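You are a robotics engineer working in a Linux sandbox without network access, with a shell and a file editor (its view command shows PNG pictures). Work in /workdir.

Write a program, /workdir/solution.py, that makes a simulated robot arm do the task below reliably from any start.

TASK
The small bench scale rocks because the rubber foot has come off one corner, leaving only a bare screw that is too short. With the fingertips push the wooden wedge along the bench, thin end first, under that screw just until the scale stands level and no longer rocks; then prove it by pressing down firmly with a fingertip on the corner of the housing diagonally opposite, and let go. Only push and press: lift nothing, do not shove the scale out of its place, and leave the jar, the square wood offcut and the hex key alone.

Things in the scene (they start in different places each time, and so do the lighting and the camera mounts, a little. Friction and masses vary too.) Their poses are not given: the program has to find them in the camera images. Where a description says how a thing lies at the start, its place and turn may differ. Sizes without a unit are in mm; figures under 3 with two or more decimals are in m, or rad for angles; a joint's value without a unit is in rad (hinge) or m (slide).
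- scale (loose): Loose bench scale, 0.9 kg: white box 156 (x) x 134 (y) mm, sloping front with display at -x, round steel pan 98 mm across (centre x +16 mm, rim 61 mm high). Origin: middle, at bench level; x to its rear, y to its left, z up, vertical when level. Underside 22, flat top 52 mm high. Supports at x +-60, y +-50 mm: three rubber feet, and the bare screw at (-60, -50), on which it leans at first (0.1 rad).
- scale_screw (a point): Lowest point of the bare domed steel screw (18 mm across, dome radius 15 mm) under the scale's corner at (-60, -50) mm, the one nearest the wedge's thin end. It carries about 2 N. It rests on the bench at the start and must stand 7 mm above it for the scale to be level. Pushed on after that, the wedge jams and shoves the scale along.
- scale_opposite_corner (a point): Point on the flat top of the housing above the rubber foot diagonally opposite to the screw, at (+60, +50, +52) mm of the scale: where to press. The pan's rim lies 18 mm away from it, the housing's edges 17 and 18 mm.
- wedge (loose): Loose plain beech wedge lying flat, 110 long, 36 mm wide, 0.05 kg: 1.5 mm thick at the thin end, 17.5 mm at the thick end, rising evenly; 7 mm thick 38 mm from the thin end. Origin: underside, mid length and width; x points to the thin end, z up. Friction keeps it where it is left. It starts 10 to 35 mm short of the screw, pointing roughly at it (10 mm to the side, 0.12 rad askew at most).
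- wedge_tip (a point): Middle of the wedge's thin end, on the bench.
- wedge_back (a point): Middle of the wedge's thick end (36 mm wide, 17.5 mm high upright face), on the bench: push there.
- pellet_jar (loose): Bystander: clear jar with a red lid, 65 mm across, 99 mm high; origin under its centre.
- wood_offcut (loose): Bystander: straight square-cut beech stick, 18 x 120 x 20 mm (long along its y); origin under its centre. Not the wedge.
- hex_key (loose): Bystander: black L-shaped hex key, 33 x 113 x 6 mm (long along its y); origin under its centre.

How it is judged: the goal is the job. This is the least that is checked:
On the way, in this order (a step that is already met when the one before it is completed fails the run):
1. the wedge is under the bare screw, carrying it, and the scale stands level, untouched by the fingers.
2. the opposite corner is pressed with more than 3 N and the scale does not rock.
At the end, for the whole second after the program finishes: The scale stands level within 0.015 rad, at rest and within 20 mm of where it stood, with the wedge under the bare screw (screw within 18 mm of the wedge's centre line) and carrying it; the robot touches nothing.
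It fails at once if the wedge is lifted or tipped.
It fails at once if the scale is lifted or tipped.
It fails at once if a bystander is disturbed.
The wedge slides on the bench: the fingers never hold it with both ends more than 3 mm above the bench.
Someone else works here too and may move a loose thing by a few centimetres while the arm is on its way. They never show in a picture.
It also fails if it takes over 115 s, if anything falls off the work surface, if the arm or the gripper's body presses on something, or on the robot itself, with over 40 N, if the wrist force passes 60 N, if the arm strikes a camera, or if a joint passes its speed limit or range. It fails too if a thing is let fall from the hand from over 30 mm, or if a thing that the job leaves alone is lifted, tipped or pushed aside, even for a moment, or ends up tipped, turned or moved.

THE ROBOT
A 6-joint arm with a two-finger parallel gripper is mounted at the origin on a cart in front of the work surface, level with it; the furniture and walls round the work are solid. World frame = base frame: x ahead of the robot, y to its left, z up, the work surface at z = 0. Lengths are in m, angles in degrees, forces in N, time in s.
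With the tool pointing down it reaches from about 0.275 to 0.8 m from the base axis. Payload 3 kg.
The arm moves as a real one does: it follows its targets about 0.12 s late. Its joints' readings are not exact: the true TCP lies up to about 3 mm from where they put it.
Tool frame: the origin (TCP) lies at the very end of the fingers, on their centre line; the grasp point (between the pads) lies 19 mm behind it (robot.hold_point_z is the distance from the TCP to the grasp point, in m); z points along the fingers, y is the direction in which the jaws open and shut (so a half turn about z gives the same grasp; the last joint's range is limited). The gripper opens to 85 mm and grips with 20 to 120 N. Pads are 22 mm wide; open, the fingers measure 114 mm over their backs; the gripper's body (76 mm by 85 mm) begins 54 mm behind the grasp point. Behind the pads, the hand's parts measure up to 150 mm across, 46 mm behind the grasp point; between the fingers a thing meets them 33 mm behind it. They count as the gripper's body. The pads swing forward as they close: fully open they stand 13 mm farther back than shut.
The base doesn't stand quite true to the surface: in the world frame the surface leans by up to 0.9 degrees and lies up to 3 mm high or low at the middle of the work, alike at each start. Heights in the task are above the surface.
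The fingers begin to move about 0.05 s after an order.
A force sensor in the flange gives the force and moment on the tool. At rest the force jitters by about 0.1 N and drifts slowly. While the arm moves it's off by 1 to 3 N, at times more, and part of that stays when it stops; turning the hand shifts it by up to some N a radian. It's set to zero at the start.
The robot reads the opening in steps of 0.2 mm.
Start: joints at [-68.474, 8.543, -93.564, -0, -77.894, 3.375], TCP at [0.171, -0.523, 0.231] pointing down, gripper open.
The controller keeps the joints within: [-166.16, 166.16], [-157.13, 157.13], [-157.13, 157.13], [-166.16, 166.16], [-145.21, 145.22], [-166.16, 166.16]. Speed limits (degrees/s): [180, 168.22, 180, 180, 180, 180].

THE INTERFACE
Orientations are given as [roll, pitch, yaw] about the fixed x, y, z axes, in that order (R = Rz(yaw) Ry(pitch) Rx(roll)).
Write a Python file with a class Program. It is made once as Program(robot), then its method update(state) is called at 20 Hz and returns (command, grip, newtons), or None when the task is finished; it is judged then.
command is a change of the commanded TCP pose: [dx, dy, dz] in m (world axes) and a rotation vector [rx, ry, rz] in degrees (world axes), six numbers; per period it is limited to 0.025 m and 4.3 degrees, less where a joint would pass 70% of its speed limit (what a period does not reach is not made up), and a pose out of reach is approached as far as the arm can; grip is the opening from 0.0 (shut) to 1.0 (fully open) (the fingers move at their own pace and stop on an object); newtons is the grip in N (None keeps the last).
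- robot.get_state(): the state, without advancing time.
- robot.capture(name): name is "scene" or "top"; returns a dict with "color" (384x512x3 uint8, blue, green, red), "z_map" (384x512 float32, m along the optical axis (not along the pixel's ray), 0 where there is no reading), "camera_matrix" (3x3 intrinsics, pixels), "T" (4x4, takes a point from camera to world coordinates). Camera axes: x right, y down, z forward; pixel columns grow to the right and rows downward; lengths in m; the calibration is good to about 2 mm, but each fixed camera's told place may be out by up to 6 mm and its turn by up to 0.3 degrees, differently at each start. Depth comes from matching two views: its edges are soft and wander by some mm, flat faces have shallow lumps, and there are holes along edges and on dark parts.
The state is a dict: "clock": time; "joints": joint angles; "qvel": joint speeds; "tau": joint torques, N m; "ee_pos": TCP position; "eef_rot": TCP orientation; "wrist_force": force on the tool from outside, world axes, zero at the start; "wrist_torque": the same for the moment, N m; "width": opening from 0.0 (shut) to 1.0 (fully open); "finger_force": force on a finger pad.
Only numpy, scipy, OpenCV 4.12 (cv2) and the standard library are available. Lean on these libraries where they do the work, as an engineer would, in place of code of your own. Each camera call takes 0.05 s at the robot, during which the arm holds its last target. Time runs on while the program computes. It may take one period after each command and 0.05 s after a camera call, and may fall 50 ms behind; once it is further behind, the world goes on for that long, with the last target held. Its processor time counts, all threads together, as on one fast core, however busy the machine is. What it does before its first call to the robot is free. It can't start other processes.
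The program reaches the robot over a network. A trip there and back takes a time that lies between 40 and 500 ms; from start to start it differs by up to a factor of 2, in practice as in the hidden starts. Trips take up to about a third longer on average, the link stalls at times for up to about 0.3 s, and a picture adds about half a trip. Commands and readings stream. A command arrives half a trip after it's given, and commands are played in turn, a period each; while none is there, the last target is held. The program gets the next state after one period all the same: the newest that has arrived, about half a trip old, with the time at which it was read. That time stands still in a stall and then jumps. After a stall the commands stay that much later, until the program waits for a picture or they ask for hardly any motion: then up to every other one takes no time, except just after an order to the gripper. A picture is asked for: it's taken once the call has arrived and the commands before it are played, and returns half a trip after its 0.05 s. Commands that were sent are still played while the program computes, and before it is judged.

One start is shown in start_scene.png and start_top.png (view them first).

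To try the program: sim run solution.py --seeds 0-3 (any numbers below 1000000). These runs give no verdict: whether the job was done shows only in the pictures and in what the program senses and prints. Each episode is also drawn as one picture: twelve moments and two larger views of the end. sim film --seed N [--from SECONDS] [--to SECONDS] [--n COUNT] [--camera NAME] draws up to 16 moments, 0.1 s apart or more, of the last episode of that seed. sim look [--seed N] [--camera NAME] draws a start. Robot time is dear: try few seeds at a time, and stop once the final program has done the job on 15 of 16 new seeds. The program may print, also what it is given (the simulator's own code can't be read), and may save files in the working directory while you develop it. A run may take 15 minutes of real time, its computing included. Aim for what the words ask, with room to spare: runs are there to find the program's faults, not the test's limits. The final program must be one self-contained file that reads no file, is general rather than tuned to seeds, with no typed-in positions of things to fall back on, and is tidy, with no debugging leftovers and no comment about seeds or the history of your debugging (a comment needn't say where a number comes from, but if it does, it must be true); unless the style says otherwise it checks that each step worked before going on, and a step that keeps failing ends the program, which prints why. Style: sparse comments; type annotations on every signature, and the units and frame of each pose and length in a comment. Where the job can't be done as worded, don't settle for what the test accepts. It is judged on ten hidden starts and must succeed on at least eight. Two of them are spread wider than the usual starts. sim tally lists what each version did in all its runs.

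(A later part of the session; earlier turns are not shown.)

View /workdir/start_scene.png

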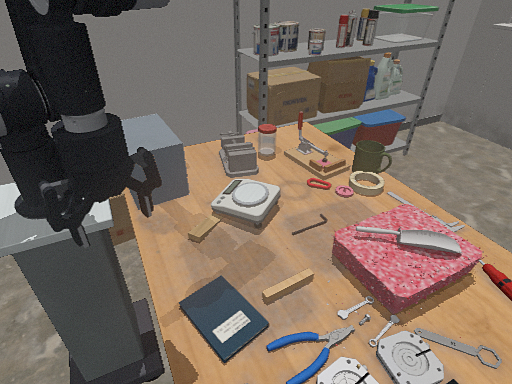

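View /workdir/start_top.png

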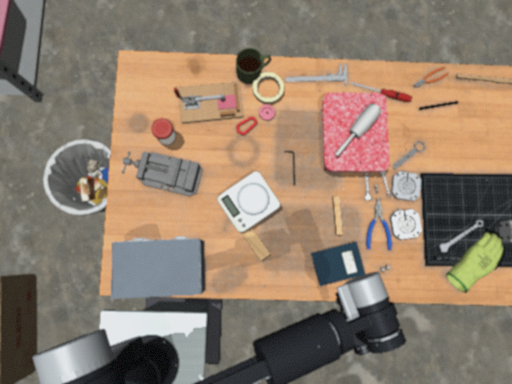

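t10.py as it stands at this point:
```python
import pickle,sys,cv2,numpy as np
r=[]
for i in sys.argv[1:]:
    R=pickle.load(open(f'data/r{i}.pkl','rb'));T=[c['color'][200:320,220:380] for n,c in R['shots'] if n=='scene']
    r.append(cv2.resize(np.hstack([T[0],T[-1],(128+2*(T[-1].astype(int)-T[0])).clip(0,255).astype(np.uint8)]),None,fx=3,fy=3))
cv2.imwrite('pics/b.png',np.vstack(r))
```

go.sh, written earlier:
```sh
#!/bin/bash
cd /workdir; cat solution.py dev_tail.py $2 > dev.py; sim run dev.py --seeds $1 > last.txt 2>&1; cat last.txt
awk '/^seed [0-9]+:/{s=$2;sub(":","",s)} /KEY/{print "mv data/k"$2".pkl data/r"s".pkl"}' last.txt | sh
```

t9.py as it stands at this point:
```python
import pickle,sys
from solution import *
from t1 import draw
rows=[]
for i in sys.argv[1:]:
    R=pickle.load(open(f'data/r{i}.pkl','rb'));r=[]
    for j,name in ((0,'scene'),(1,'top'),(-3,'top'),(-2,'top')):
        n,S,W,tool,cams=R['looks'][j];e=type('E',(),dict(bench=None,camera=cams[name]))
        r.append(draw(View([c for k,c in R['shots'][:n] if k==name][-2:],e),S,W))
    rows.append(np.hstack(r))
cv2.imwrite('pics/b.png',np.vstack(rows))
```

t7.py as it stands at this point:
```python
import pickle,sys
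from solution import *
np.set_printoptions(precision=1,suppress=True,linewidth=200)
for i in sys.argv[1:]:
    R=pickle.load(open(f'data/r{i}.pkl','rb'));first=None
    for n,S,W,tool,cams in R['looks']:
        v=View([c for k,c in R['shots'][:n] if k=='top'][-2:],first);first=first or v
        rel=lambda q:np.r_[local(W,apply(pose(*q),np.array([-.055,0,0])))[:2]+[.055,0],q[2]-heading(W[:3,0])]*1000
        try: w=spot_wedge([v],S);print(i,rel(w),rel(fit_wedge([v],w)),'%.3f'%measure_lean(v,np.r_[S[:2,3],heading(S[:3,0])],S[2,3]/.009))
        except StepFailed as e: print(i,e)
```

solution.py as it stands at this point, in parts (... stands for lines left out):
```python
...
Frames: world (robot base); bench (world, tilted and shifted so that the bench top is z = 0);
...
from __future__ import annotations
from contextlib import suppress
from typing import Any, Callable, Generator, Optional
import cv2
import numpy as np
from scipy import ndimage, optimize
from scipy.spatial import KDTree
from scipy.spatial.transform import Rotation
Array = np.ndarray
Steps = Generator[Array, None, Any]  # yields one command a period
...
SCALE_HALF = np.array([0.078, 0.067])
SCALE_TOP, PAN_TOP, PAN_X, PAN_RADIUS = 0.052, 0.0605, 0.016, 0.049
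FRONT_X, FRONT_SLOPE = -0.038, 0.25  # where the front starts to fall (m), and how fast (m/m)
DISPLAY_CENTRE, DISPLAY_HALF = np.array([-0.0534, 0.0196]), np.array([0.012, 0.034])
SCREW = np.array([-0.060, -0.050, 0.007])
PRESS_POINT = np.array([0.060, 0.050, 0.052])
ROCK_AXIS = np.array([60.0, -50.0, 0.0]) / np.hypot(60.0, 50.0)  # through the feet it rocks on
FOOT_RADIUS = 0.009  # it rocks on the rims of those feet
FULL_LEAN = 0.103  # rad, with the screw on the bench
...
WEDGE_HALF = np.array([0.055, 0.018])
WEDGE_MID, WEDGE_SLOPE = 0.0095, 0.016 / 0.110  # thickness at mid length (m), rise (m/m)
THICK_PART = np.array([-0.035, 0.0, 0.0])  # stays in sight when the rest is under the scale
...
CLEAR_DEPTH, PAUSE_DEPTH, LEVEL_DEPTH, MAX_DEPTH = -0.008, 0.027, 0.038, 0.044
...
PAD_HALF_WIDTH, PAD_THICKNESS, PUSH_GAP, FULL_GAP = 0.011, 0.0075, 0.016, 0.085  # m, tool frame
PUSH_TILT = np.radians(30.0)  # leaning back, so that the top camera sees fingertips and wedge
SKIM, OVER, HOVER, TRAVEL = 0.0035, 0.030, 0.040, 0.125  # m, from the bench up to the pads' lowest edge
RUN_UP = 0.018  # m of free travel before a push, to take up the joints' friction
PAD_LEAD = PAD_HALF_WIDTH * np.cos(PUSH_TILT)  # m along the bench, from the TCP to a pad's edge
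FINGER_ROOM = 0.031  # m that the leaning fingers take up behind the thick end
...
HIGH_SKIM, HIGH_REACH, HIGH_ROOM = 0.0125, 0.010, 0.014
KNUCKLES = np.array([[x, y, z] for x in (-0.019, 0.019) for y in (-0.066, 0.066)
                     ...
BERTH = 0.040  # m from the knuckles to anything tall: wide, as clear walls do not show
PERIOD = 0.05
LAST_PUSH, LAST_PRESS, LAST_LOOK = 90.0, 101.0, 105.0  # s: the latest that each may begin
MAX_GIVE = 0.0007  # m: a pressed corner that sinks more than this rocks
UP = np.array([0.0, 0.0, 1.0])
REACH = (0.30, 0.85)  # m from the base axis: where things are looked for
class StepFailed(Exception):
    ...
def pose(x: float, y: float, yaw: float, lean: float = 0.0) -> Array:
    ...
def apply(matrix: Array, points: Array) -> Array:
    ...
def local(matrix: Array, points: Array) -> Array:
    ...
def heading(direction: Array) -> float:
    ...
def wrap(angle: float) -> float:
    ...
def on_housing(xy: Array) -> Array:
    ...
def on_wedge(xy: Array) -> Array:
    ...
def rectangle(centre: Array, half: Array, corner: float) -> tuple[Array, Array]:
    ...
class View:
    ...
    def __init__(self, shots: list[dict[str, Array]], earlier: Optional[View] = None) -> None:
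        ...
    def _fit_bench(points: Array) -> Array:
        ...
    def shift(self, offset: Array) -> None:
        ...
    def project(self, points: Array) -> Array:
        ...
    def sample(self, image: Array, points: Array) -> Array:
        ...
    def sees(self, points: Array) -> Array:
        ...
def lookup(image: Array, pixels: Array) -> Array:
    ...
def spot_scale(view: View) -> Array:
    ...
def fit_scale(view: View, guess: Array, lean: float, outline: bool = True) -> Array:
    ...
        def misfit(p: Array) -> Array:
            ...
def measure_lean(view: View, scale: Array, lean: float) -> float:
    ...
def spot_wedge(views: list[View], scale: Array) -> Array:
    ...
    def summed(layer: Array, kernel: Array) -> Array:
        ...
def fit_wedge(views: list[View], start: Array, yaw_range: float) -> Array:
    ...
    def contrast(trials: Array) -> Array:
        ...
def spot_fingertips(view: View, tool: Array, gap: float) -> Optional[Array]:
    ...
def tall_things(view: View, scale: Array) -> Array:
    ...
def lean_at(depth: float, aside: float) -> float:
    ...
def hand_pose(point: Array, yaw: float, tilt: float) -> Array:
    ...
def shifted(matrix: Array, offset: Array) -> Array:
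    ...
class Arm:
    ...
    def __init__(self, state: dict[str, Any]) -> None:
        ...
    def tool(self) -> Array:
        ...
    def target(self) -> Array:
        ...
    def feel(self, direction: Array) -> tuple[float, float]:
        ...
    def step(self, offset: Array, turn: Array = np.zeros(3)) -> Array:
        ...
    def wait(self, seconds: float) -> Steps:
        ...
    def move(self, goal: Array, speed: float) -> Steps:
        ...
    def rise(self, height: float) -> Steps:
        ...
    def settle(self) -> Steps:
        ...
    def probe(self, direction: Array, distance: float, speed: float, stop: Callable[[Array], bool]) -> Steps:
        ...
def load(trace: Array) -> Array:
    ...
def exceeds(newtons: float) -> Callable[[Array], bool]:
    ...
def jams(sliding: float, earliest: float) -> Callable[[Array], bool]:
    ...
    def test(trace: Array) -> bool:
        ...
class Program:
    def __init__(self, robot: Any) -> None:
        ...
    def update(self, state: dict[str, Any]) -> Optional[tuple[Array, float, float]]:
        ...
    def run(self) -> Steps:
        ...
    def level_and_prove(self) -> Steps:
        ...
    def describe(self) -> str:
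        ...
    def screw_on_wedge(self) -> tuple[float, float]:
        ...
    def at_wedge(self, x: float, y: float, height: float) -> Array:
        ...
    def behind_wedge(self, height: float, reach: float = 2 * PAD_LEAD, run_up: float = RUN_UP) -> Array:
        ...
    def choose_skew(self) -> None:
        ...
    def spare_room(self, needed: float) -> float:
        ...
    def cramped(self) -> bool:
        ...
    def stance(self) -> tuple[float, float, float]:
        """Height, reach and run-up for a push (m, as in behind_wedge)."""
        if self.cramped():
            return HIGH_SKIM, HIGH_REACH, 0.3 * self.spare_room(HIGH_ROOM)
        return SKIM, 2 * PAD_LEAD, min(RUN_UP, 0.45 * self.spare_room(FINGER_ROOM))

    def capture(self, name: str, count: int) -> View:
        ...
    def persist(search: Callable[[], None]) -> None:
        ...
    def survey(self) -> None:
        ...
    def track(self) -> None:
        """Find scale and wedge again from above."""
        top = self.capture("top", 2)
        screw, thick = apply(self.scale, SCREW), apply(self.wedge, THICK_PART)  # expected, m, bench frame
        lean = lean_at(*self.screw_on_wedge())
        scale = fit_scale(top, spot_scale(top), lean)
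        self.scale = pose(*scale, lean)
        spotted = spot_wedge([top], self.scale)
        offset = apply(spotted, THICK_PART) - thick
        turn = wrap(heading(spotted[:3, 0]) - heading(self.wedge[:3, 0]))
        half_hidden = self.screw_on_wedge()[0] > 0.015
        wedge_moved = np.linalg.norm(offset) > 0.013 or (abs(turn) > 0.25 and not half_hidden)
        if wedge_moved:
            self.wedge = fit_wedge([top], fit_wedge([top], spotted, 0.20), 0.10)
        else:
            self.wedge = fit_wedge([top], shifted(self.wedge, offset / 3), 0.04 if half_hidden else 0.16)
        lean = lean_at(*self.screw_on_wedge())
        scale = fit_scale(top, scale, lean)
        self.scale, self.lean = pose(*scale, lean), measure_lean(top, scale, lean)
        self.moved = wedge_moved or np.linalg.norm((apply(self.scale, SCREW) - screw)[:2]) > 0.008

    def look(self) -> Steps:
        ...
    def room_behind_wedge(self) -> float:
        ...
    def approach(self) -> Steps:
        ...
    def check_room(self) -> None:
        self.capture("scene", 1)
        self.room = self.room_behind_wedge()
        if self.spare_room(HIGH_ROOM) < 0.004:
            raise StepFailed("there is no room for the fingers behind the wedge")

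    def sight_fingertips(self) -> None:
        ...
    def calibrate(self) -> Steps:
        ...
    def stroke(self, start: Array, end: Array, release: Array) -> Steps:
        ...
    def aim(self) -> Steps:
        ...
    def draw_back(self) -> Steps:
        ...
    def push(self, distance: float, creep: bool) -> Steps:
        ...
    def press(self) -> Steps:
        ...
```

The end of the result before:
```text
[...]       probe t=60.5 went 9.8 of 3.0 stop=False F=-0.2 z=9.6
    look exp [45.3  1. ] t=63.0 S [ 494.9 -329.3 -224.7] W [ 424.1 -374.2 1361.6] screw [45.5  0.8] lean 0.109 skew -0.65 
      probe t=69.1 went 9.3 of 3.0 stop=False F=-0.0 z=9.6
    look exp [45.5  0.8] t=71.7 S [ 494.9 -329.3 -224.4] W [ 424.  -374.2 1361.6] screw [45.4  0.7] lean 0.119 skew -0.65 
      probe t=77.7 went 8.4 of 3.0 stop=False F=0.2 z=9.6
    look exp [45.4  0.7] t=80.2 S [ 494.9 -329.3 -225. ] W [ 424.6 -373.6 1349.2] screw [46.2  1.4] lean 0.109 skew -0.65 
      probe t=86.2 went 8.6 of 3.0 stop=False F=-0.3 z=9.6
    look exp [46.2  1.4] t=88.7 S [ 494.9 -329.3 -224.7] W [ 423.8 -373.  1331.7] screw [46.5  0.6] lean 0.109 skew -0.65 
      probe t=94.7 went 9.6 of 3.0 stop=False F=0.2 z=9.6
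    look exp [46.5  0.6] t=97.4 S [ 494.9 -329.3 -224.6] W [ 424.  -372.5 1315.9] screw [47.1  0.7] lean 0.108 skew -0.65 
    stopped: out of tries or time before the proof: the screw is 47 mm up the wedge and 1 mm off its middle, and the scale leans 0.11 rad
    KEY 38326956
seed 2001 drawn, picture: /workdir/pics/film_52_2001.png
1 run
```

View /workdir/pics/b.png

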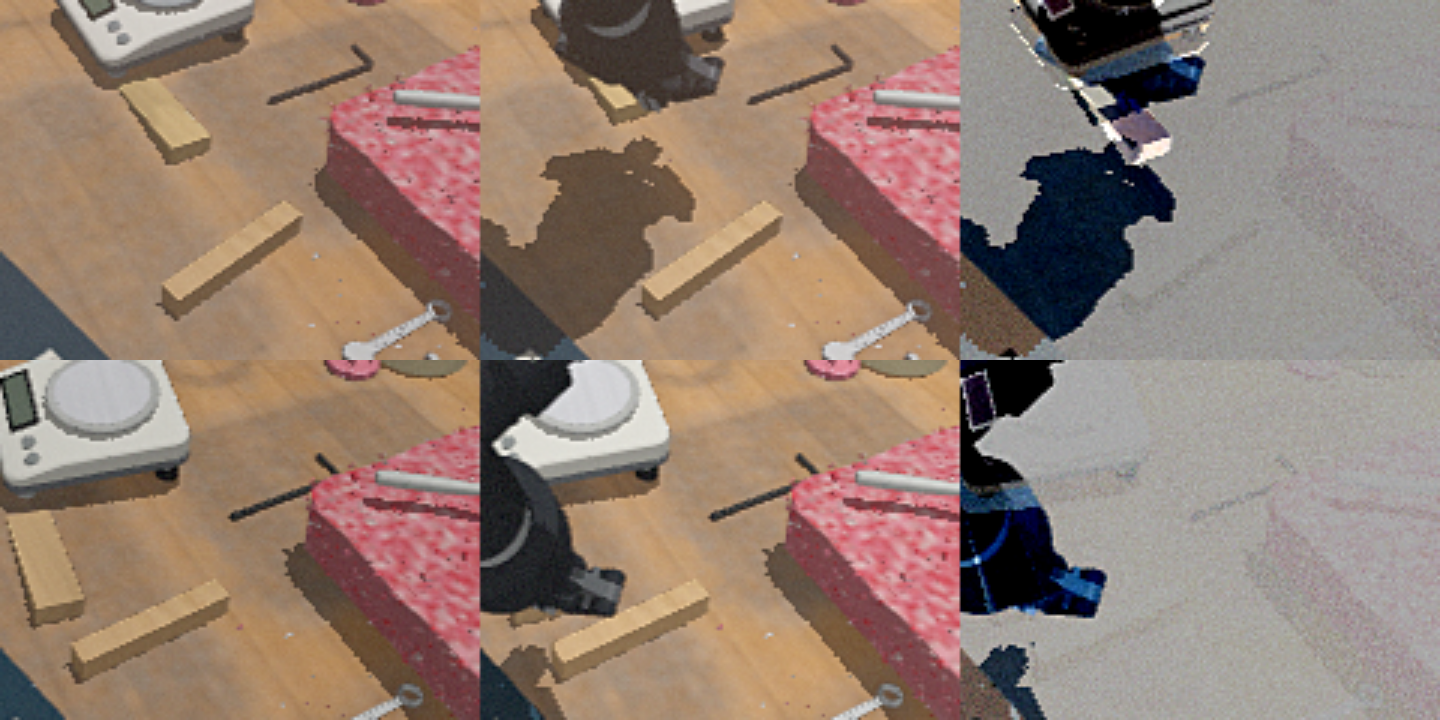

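```bash
cd /workdir; sed -i "s/((0,'scene'),(1,'top'),(-3,'top'),(-2,'top'))/((2,'top'),(3,'top'),(4,'top'),(-1,'top'))/" t9.py; python3 t9.py 2001; sed -i 's/rel(w),rel(fit_wedge(\[v\],w))/rel(q(w)),rel(q(fit_wedge([v],fit_wedge([v],w,.2),.1)))/; s/^for i in sys/q=lambda M:np.r_[M[:2,3],heading(M[:3,0])]\nfor i in sys/' t7.py; python3 t7.py 2001 117 128
```

View /workdir/pics/b.png

```text
2001 [  -3.2    5.6 -107.7] [-2.3 -0.5 -8.2] 0.116
2001 [-2.   0.9  2.9] [ 0.3 -0.4  2.2] 0.120
2001 [ -6.    5.1 -53.9] [ 0.8  0.4 -9.6] 0.116
2001 [ -0.   -6.4 584.9] [  0.5  -4.9 537.9] 0.112
2001 [  1.4  -5.9 655.2] [  2.1  -6.1 622.5] 0.103
2001 [  1.4  -6.7 665.3] [  4.1  -6.1 661.5] 0.109
2001 [ -1.   -5.3 665.5] [  2.8  -6.7 634.2] 0.119
2001 [ -1.2  -7.4 677.3] [  3.5  -6.8 680.3] 0.109
2001 [ -2.7  -9.  642.7] [  1.7  -8.6 658.5] 0.109
2001 [  0.1  -9.7 711. ] [  2.5  -8.9 690.8] 0.108
117 [ 2.9 -0.6 12.8] [ 2.9 -1.3 23.2] 0.134
117 [  2.1   3.1 -35.6] [ 0.2 -0.2  3.2] 0.119
117 [  2.    2.2 -26.1] [ 0.1 -0.   2.4] 0.127
117 [-0.5 -0.2 33.8] [-0.4  0.6 -8. ] 0.059
117 [ -4.8  -2.9 129.6] [-0.2 -1.2 16.1] 0.026
117 [ -2.4  -3.9 191.6] [ 0.  -0.3 39.4] 0.038
128 [ -6.1   3.8 -77.4] [ -0.7   1.  -21.4] 0.129
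128 [ -3.6   2.6 -69.5] [-0.2  0.3 -3.7] 0.122
128 [ -2.1   3.2 -12. ] [-0.  -0.   1.5] 0.117
128 [0.2 0.7 2.2] [-0.7 -0.4  5.2] 0.117
128 [ -2.9  -2.4 106.9] [  0.1   0.4 -12.6] 0.052
128 [-3.8 -1.7 92.6] [ 0.4  0.2 -7.9] 0.024
128 [ -2.8  -0.3 112.3] [-0.1  0.3 21.8] 0.024
```

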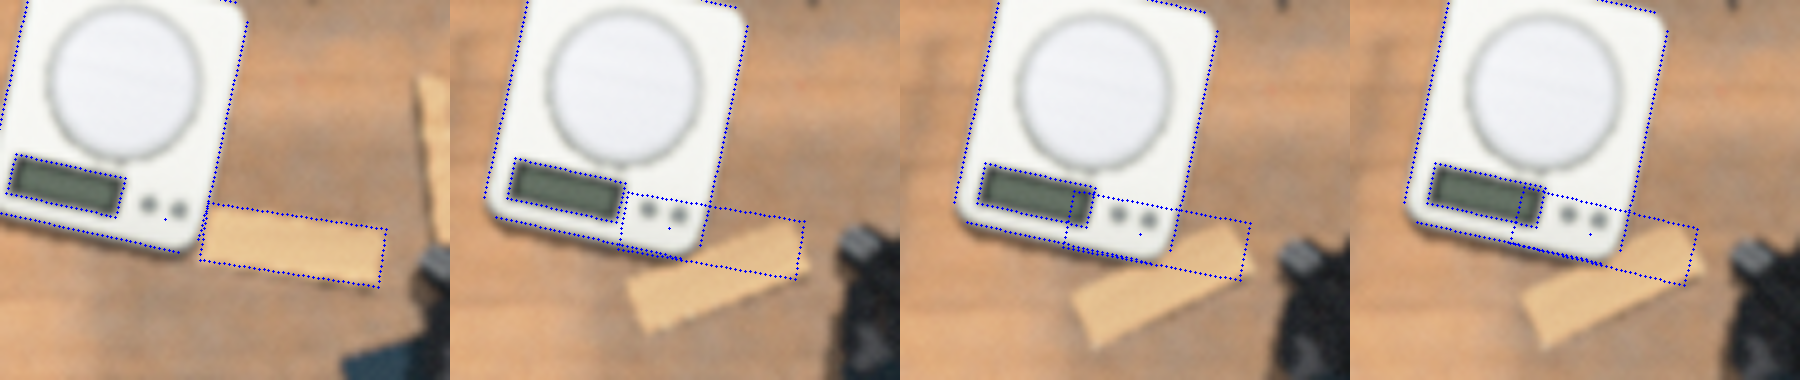

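```bash
cd /workdir; cat > build8.py <<'E'
s=open('solution.py').read()
def rep(a,b,n=1):
    global s
    assert s.count(a)==n,(a,s.count(a))
    s=s.replace(a,b)
rep("0.3 * self.spare_room(HIGH_ROOM)","0.5 * self.spare_room(HIGH_ROOM)")
rep("self.spare_room(HIGH_ROOM) < 0.004:","self.spare_room(HIGH_ROOM) < (0.012 if self.skew else 0.006):")
rep("half_hidden = self.screw_on_wedge()[0] > 0.015\n","half_hidden = self.screw_on_wedge()[0] > 0.015 and measure_lean(top, scale, lean) < 0.085\n")
rep("(abs(turn) > 0.25 and not half_hidden)","abs(turn) > (0.4 if half_hidden else 0.25)")
open('solution.py','w').write(s)
E
python3 build8.py; python3 -m pyflakes solution.py; ./go.sh 2001; python3 t10.py 2001; sed -n '/^class Arm/,$p' solution.py
```

View /workdir/pics/b.png

```text
seed 2001: ran (70.77 s, 5.06 s of it while the program computed)
  peaks (forces smoothed over 0.04 s; joint_speed as a share of its limit): {'wrist_N': 16.43, 'joint_speed': 0.29}
  printed:
    survey t=1.7 S [ 498.5 -326.2 -225.2] W [ 411.  -438.4 1406.2] screw [-23.3  -4.9] lean 0.103 skew 0.00 
    look exp [-23.3  -4.9] t=6.5 S [ 498.6 -326.2 -224. ] W [ 412.3 -440.  1393. ] screw [-24.7  -2.4] lean 0.110 skew 0.00 
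      room 30
      tips [3.3 1.5 0. ]
      probe t=18.7 went 16.5 of 24.0 stop=True F=11.1 z=13.6
    look exp [-24.7  -2.4] t=21.9 S [ 498.6 -326.2 -223.6] W [ 411.8 -440.1 1406.2] screw [-24.8  -4. ] lean 0.116 skew 0.00 
      tips [-0.8  1.2  0. ]
      probe t=33.6 went 57.2 of 56.6 stop=False F=1.2 z=16.6
    look exp [26.8 -0.9] t=36.4 S [ 498.4 -326.2 -223. ] W [ 424.7 -385.1 1407.1] screw [31.3 -0.2] lean 0.023 skew 0.00 
      probe t=49.0 went 18.4 of 15.7 stop=True F=2.4 z=9.6
    look exp [40.1 -0.1] t=51.5 S [ 498.4 -325.7 -228.7] W [ 426.2 -375.3 1408.3] screw [40.3 -0. ] lean 0.015 skew 0.00 
      probe t=61.4 went 7.7 of 16.0 stop=True F=16.0 z=53.8
      give 0.15
    look exp [40.3 -0. ] t=67.9 S [ 498.4 -325.7 -228.6] W [ 426.7 -375.3 1403.4] screw [40.3  0.5] lean 0.010 skew 0.00 
      room 96
    done: the screw is 40 mm up the wedge and 0 mm off its middle; the pressed corner gave 0.2 mm, and the scale is 0.5 mm from where it stood
    KEY 38326956
seed 2001 drawn, picture: /workdir/pics/film_53_2001.png
1 run
class Arm:
    """Motions of the tool, given in the bench frame."""

    def __init__(self, state: dict[str, Any]) -> None:
        self.state = state
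        self.bench = np.eye(4)  # bench pose, world frame as the joints read it
        self.sent = self.tool()  # commanded tool pose, world frame
        self.gap = PUSH_GAP  # m between the pads

    def tool(self) -> Array:
        """Measured tool pose (m, bench frame)."""
        matrix = np.eye(4)
        matrix[:3, :3] = Rotation.from_euler("xyz", self.state["eef_rot"], degrees=True).as_matrix()
        matrix[:3, 3] = self.state["ee_pos"]
        return np.linalg.inv(self.bench) @ matrix

    def target(self) -> Array:
        """Commanded tool pose (m, bench frame)."""
        return np.linalg.inv(self.bench) @ self.sent

    def feel(self, direction: Array) -> tuple[float, float]:
        """The TCP's position along a direction (m, bench frame) and the force against it (N, not zeroed)."""
        return self.tool()[:3, 3] @ direction, -self.state["wrist_force"] @ self.bench[:3, :3] @ direction

    def step(self, offset: Array, turn: Array = np.zeros(3)) -> Array:
        """The command for an offset (m) and a rotation vector (rad), bench frame."""
        offset, turn = self.bench[:3, :3] @ offset, self.bench[:3, :3] @ turn
        self.sent[:3, 3] += offset
        self.sent[:3, :3] = Rotation.from_rotvec(turn).as_matrix() @ self.sent[:3, :3]
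        return np.r_[offset, np.degrees(turn)]

    def wait(self, seconds: float) -> Steps:
        for _ in range(round(seconds / PERIOD)):
            yield np.zeros(6)

    def move(self, goal: Array, speed: float) -> Steps:
        """Ease along a straight line to a pose (m, bench frame) at a mean speed (m/s)."""
        start = self.target()
        offset = goal[:3, 3] - start[:3, 3]
        turn = Rotation.from_matrix(goal[:3, :3] @ start[:3, :3].T).as_rotvec()
        seconds = max(np.linalg.norm(offset) / speed, np.linalg.norm(turn) / 0.7, 0.3)
        phase = np.linspace(0.0, 1.0, int(seconds / PERIOD) + 2)
        for share in np.diff(phase**2 * (3 - 2 * phase)):
            yield self.step(share * offset, share * turn)

    def rise(self, height: float) -> Steps:
        """Go straight up until the TCP is at least `height` (m) above the bench."""
        start = self.target()
        if start[2, 3] < height:
            yield from self.move(shifted(start, UP * (height - start[2, 3])), 0.10)

    def settle(self) -> Steps:
        """Wait until the hand stands at its target."""
        for _ in range(round(4.0 / PERIOD)):
            error = np.linalg.norm((self.tool() - self.target())[:3, 3])  # m
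            if error < 0.002 and np.abs(self.state["qvel"]).max() < 0.6:
                return
            yield np.zeros(6)
        raise StepFailed("the hand does not reach its target")

    def probe(self, direction: Array, distance: float, speed: float, stop: Callable[[Array], bool]) -> Steps:
        """Advance up to `distance` (m) along a direction (bench frame) at `speed` (m/s), until `stop`.

        The trace given to `stop` has a row from feel() for each reading. Returns it, and whether it stopped.
        """
        trace, clock, stopped = [self.feel(direction)], self.state["clock"], False
        periods = max(round(distance / speed / PERIOD), 1)
        left, lag = periods, round(1.2 / PERIOD)  # the readings trail the commands
        while lag:
            if left and not stopped:
                left -= 1
                yield self.step(direction * distance / periods)
            else:
                lag -= 1
                yield np.zeros(6)
            if self.state["clock"] > clock:
                clock = self.state["clock"]
                trace.append(self.feel(direction))
                stopped = stopped or stop(np.array(trace))
        return np.array(trace), stopped


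def load(trace: Array) -> Array:
    """A trace's forces (N), zeroed on its start."""
    return trace[:, 1] - np.median(trace[:20, 1])


def exceeds(newtons: float) -> Callable[[Array], bool]:
    return lambda trace: load(trace)[-2:].min() > newtons


def jams(sliding: float, earliest: float) -> Callable[[Array], bool]:
    """A test for the step in force as the fourth foot lands.

    The wedge slides from `sliding` on, and cannot be home before `earliest` (m, as in the trace).
    """
    def test(trace: Array) -> bool:
        here = trace[-1, 0]
        steady = trace[(trace[:, 0] > sliding) & (trace[:, 0] < here - 0.001), 1]
        return here > earliest and len(steady) >= 8 and np.median(trace[-5:, 1]) > np.median(steady) + 0.8

    return lambda trace: test(trace) or exceeds(8.0)(trace)


class Program:
    def __init__(self, robot: Any) -> None:
        self.robot = robot
        self.arm = Arm(robot.get_state())
        self.views: dict[str, View] = {}
        self.scale = np.eye(4)  # pose, m, bench frame
        self.wedge = np.eye(4)  # pose, m, bench frame
        self.lean = FULL_LEAN  # rad, as the depth map shows it
        self.tall = np.zeros((0, 2))  # x, y of obstacles, m, bench frame
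        self.skew = 0.0  # rad about z, from the wedge's heading to the hand's
        self.room = np.inf  # m along the wedge: free bench behind its thick end
        self.standoff = RUN_UP  # m along the wedge, from the lowered fingertips to its thick end
        self.moved = False  # whether the last look found something out of its expected place
        self.steps = self.run()

    def update(self, state: dict[str, Any]) -> Optional[tuple[Array, float, float]]:
        self.arm.state = state
        command = next(self.steps, None)
        return None if command is None else (command, self.arm.gap / FULL_GAP, 40.0)

    def run(self) -> Steps:
        try:
            self.persist(self.survey)
            self.choose_skew()
            yield from self.arm.move(self.behind_wedge(TRAVEL), 0.20)
            yield from self.approach()
            yield from self.calibrate()
            stood = self.scale[:2, 3]  # m, bench frame
            give = yield from self.level_and_prove()  # m
            shift = np.linalg.norm(self.scale[:2, 3] - stood)  # m
            print(f"done: {self.describe()}; the pressed corner gave {give * 1000:.1f} mm, "
                  f"and the scale is {shift * 1000:.1f} mm from where it stood")
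        except StepFailed as reason:
            print(f"stopped: {reason}")
            yield from self.arm.rise(TRAVEL)

    def level_and_prove(self) -> Steps:
        """Take whichever step the last look calls for; returns the corner's give (m) in the proof."""
        give = np.inf
        seated = proved = balked = False
        for _ in range(10):
            depth, aside = self.screw_on_wedge()
            home = seated and depth > LEVEL_DEPTH - 0.006 and abs(aside) < 0.015 and abs(self.lean) < 0.065
            if home and proved:
                return give
            if self.arm.state["clock"] > (LAST_PRESS if home else LAST_PUSH):
                break
            if self.moved:
                yield from self.approach()
                continue
            seated = proved = False
            if home:
                give = yield from self.press()  # m
                if self.arm.state["clock"] > LAST_LOOK:
                    if give < MAX_GIVE:
                        return give
                    break
                yield from self.arm.move(self.behind_wedge(TRAVEL), 0.18)
                yield from self.approach()
                seated, proved = not self.moved, give < MAX_GIVE
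                if seated and not proved:
                    print(f"the corner gave {give * 1000:.1f} mm: pushing the wedge on")
                    yield from self.push(min(give / WEDGE_SLOPE, 0.012), creep=True)
            elif depth < CLEAR_DEPTH and abs(aside) > 0.011:
                yield from self.aim()
            elif abs(aside) > 0.015 or depth > MAX_DEPTH + 0.004:
                yield from self.draw_back()
            elif depth < PAUSE_DEPTH - 0.006:
                if (yield from self.push(PAUSE_DEPTH - depth, creep=False)):
                    if balked:
                        raise StepFailed("the wedge does not slide under the screw")
                    balked = True
                    yield from self.approach()
            else:
                yield from self.push(max(MAX_DEPTH - depth, 0.0), creep=True)
                seated = not self.moved
        raise StepFailed(f"out of tries or time before the proof: {self.describe()}, "
                         f"and the scale leans {self.lean:.2f} rad")

    def describe(self) -> str:
        depth, aside = self.screw_on_wedge()
        return f"the screw is {depth * 1000:.0f} mm up the wedge and {abs(aside) * 1000:.0f} mm off its middle"

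    def screw_on_wedge(self) -> tuple[float, float]:
        """The wedge's depth, and how far the screw is left of its centre line (m, wedge frame)."""
        x, y, _ = local(self.wedge, apply(self.scale, SCREW))
        return WEDGE_HALF[0] - x, y

    def at_wedge(self, x: float, y: float, height: float) -> Array:
        """Pushing tool pose (bench frame) with the pads' lowest edge at x, y, height (m, wedge frame)."""
        edge = self.wedge @ pose(x, y, self.skew)
        return hand_pose(apply(edge, np.array([PAD_LEAD, 0.0, height])), heading(edge[:3, 0]), PUSH_TILT)

    def behind_wedge(self, height: float, reach: float = 2 * PAD_LEAD, run_up: float = RUN_UP) -> Array:
        """Tool pose (bench frame) `run_up` short of the thick end, the pads' lowest edge `height` up (m).

        The point that will push is `reach` (m) ahead of that edge; on a skewed hand it is a pad's corner.
        """
        x, y, _ = apply(pose(0.0, 0.0, self.skew), np.array([reach, -np.sign(self.skew) * PAD_THICKNESS, 0.0]))
        return self.at_wedge(-WEDGE_HALF[0] - run_up - x, -y, height)

    def choose_skew(self) -> None:
        """Swing the hand as little as keeps it away from tall things; skewed, it pushes with shut fingers."""
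        obstacles, clearance = KDTree(self.tall), {}
        for skew in (self.skew, -0.45, 0.45, -0.65, 0.65, -0.85, 0.85):
            self.skew = skew
            path = [apply(self.behind_wedge(SKIM, run_up=run_up), KNUCKLES)[:, :2]
                    for run_up in np.linspace(RUN_UP, self.screw_on_wedge()[0] - MAX_DEPTH, 8)]
            clearance[skew] = min(obstacles.query(np.concatenate(path))[0].min(), BERTH)
        self.skew = max(clearance, key=clearance.get)
        if clearance[self.skew] < BERTH / 2:
            raise StepFailed("there is no room for the hand behind the wedge")
        self.arm.gap = 0.0 if self.skew else PUSH_GAP

    def spare_room(self, needed: float) -> float:
        """What is left behind the thick end by fingers that, unskewed, take up `needed` (m along the wedge)."""
        return self.room - needed - 2 * PAD_THICKNESS * abs(np.sin(self.skew))

    def cramped(self) -> bool:
        return self.spare_room(FINGER_ROOM) < 0.020

    def stance(self) -> tuple[float, float, float]:
        """Height, reach and run-up for a push (m, as in behind_wedge)."""
        if self.cramped():
            return HIGH_SKIM, HIGH_REACH, 0.5 * self.spare_room(HIGH_ROOM)
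        return SKIM, 2 * PAD_LEAD, min(RUN_UP, 0.45 * self.spare_room(FINGER_ROOM))

    def capture(self, name: str, count: int) -> View:
        self.views[name] = View([self.robot.capture(name) for _ in range(count)], self.views.get(name))
        self.arm.state = self.robot.get_state()
        return self.views[name]

    @staticmethod
    def persist(search: Callable[[], None]) -> None:
        """Give a search three sets of pictures before its failure counts."""
        for _ in range(2):
            with suppress(StepFailed):
                return search()
        return search()

    def survey(self) -> None:
        """Find bench, scale and wedge, and bring the two cameras to agree on the scale's place."""
        top, side = self.capture("top", 2), self.capture("scene", 1)
        scale = fit_scale(top, spot_scale(top), FULL_LEAN)
        mismatch = np.zeros(3)  # m, bench frame
        with suppress(StepFailed):
            mismatch[:2] = (scale - fit_scale(side, scale, FULL_LEAN, outline=False))[:2]
        side.shift(mismatch)
        self.scale = pose(*scale, FULL_LEAN)
        self.wedge = fit_wedge([top, side], spot_wedge([top, side], self.scale), 0.10)
        self.tall = tall_things(top, self.scale)
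        benches = np.array([top.bench, side.bench])
        self.arm.bench[:3, :3] = Rotation.from_matrix(benches[:, :3, :3]).mean().as_matrix()
        self.arm.bench[:3, 3] = benches[:, :3, 3].mean(axis=0) - mismatch / 2

    def track(self) -> None:
        """Find scale and wedge again from above."""
        top = self.capture("top", 2)
        screw, thick = apply(self.scale, SCREW), apply(self.wedge, THICK_PART)  # expected, m, bench frame
        lean = lean_at(*self.screw_on_wedge())
        scale = fit_scale(top, spot_scale(top), lean)
        self.scale = pose(*scale, lean)
        spotted = spot_wedge([top], self.scale)
        offset = apply(spotted, THICK_PART) - thick
        turn = wrap(heading(spotted[:3, 0]) - heading(self.wedge[:3, 0]))
        half_hidden = self.screw_on_wedge()[0] > 0.015 and measure_lean(top, scale, lean) < 0.085
        wedge_moved = np.linalg.norm(offset) > 0.013 or abs(turn) > (0.4 if half_hidden else 0.25)
        if wedge_moved:
            self.wedge = fit_wedge([top], fit_wedge([top], spotted, 0.20), 0.10)
        else:
            self.wedge = fit_wedge([top], shifted(self.wedge, offset / 3), 0.04 if half_hidden else 0.16)
        lean = lean_at(*self.screw_on_wedge())
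        scale = fit_scale(top, scale, lean)
        self.scale, self.lean = pose(*scale, lean), measure_lean(top, scale, lean)
        self.moved = wedge_moved or np.linalg.norm((apply(self.scale, SCREW) - screw)[:2]) > 0.008

    def look(self) -> Steps:
        yield from self.arm.settle()
        self.persist(self.track)
        if self.moved:
            print(f"something has moved: {self.describe()}")

    def room_behind_wedge(self) -> float:
        """Length of free bench behind the thick end (m, along the wedge)."""
        room = np.inf
        for view in self.views.values():
            height = cv2.medianBlur(view.cloud[..., 2].astype(np.float32), 3)
            by_hand = ndimage.maximum_filter(height, 9) > 0.033
            x, y, _ = local(self.wedge, view.cloud[(height > 0.012) & ~by_hand]).T
            behind = -x - WEDGE_HALF[0]
            behind = np.sort(behind[(behind > 0.013) & (np.abs(y) < 0.028)])
            if len(behind) > 12:
                room = min(room, behind[6])
        return room

    def approach(self) -> Steps:
        """Hover behind the wedge, following it if it has been moved."""
        yield from self.arm.rise(HOVER)
        for _ in range(4):
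            self.choose_skew()
            yield from self.arm.move(self.behind_wedge(HOVER), 0.10)
            yield from self.look()
            if not self.moved:
                break
        else:
            raise StepFailed("the wedge or the scale keeps changing place")
        self.persist(self.check_room)

    def check_room(self) -> None:
        self.capture("scene", 1)
        self.room = self.room_behind_wedge()
        if self.spare_room(HIGH_ROOM) < (0.012 if self.skew else 0.006):
            raise StepFailed("there is no room for the fingers behind the wedge")

    def sight_fingertips(self) -> None:
        offset = spot_fingertips(self.views["top"], self.arm.tool(), self.arm.gap)  # m, bench frame
        if offset is None:
            print("the fingertips are hard to see: keeping the calibration as it is")
        else:
            self.arm.bench[:3, 3] -= self.arm.bench[:3, :3] @ offset

    def calibrate(self) -> Steps:
        """Tie the joints' readings to the bench frame: place by sight, height by touch."""
        arm = self.arm
        self.sight_fingertips()
        _, reach, run_up = self.stance()
        # Tool pose, bench frame: on the bench behind the wedge, or on the wedge when that is cramped.
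        spot = self.at_wedge(*on_wedge(THICK_PART[:2])) if self.cramped() else self.behind_wedge(0.0, reach, run_up)
        yield from arm.move(shifted(spot, UP * (arm.target() - spot)[2, 3]), 0.08)
        yield from arm.move(shifted(spot, UP * 0.009), 0.035)
        yield from arm.settle()
        _, touched = yield from arm.probe(-UP, 0.024, 0.0022, exceeds(2.0))
        if not touched:
            raise StepFailed("the bench was not felt")
        arm.bench[2, 3] += (arm.tool() - spot)[2, 3]
        yield from arm.move(shifted(spot, UP * (self.behind_wedge(OVER) - spot)[2, 3]), 0.025)
        yield from arm.move(self.behind_wedge(OVER), 0.08)
        yield from self.look()
        self.sight_fingertips()

    def stroke(self, start: Array, end: Array, release: Array) -> Steps:
        """Lower the pads' edge to `start`, slide it to `end`, leave by `release` (m, wedge frame)."""
        yield from self.arm.rise(HOVER)
        for point, speed in ((np.r_[start[:2], HOVER], 0.10), (start, 0.03), (end, 0.010),
                             (release, 0.04), (np.r_[release[:2], HOVER], 0.06)):
            yield from self.arm.move(self.at_wedge(*point), speed)
            yield from self.arm.wait(0.2)

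    def aim(self) -> Steps:
        """Nudge the wedge's side so that it points at the screw."""
        depth, aside = self.screw_on_wedge()
        # m, wedge frame x: where to push, clear of the housing, and what the wedge swings about
        x, pivot = min(0.015, 0.003 - depth), -0.050
        swing = np.arctan2(aside, WEDGE_HALF[0] - depth - pivot)
        touching = -np.sign(aside) * (WEDGE_HALF[1] + self.arm.gap / 2 + PAD_THICKNESS)  # m, wedge frame y
        start = np.array([x, touching - np.sign(aside) * 0.010, 0.003])  # m, wedge frame
        end = np.array([x, touching + swing * (x - pivot), 0.003])
        yield from self.stroke(start, end, start + UP * 0.004)
        self.wedge = self.wedge @ pose(pivot, 0.0, swing) @ pose(-pivot, 0.0, 0.0)
        yield from self.approach()

    def draw_back(self) -> Steps:
        """Push against the wedge's slope until its thin end is short of the screw again."""
        depth, _ = self.screw_on_wedge()
        distance = depth - 2 * CLEAR_DEPTH  # m along the wedge
        x = min(-0.005, 0.003 - depth)  # m, wedge frame: clear of the housing
        contact = on_wedge(np.array([x - 0.018, 0.0]))  # m, wedge frame
        if contact[0] < 0.005 - WEDGE_HALF[0] or distance > self.spare_room(HIGH_ROOM):
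            raise StepFailed("the wedge has missed its place and there is no room to draw it back")
        end = contact - [distance, 0.0, 0.0]
        yield from self.stroke(np.r_[x, contact[1:]], end, end + UP * 0.010)
        self.wedge = self.wedge @ pose(-distance, 0.0, 0.0)
        yield from self.approach()

    def push(self, distance: float, creep: bool) -> Steps:
        """Push the wedge up to `distance` (m, along it) at the screw; returns whether force stopped it."""
        arm = self.arm
        depth, aside = self.screw_on_wedge()
        # m, wedge frame: from the thick end to just past the screw's side, which centres the screw
        course = np.array([2 * WEDGE_HALF[0] - depth, aside + np.clip(aside, -0.004, 0.004), 0.0])
        direction = self.wedge[:3, :3] @ course / np.linalg.norm(course)
        height, reach, run_up = self.stance()
        if arm.target()[2, 3] > self.behind_wedge(SKIM)[2, 3] + 0.004:
            self.standoff = run_up
            lead = -self.wedge[:3, 1] * run_up * course[1] / course[0]  # m, bench frame
            yield from arm.move(shifted(self.behind_wedge(OVER, reach, run_up), lead), 0.05)
            yield from arm.move(shifted(self.behind_wedge(height, reach, run_up), lead), 0.025)
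        contact = arm.target()[:3, 3] @ direction + self.standoff  # m along the push, bench frame
        yield from arm.settle()
        for _ in range(30):  # start slowly: joints that reverse quickly dip the fingers onto the bench
            yield arm.step(direction * 0.002 * PERIOD)
        speed, stop = 0.009, exceeds(6.0)
        if creep:
            free = max(contact - 0.003 - arm.target()[:3, 3] @ direction, 0.0)  # m along the push
            yield from arm.move(shifted(arm.target(), direction * free), 0.012)
            speed, stop = 0.002, jams(contact + 0.001, contact + LEVEL_DEPTH - 0.004 - depth)
        travel = contact + distance - arm.target()[:3, 3] @ direction
        trace, stopped = yield from arm.probe(direction, travel, speed, stop)
        advance = max(trace[-1, 0] - contact, 0.0)  # m along the push
        self.wedge, self.room = shifted(self.wedge, direction * advance), self.room + advance
        self.standoff = min(RUN_UP + 2 * PAD_LEAD - reach, self.standoff + advance)
        back = trace[-1, 0] - self.standoff - arm.target()[:3, 3] @ direction
        yield from arm.move(shifted(arm.target(), direction * back), 0.025)
        yield from self.look()
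        return stopped

    def press(self) -> Steps:
        """Press the corner opposite the screw and let go; returns how far it sank under the load (m)."""
        arm = self.arm
        yield from arm.rise(TRAVEL)
        arm.gap = 0.0
        corner = apply(self.scale, PRESS_POINT)  # m, bench frame
        yaw = heading(corner - apply(self.scale, np.array([PAN_X, 0.0, 0.0]))) + np.pi / 2  # pads along the rim
        yield from arm.move(hand_pose(np.r_[corner[:2], TRAVEL], yaw, 0.0), 0.18)
        yield from arm.move(hand_pose(corner + UP * 0.009, yaw, 0.0), 0.06)
        yield from arm.settle()
        trace, touched = yield from arm.probe(-UP, 0.016, 0.0024, exceeds(3.5))
        for _ in range(3):
            if touched and load(trace)[-8:].min() < 7.0:
                more, _ = yield from arm.probe(-UP, 0.0007, 0.0024, exceeds(5.0))
                trace = np.r_[trace, more]
        force = ndimage.median_filter(load(trace), 5)
        if force[-8:].min() < 4.5:
            raise StepFailed("the corner of the housing was not felt")
        yield from arm.wait(1.0)
        yield from arm.move(shifted(arm.target(), UP * 0.018), 0.02)
        yield from arm.rise(TRAVEL)
        return trace[-1, 0] - trace[np.flatnonzero(force < 0.7)[-1] + 1, 0]
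```

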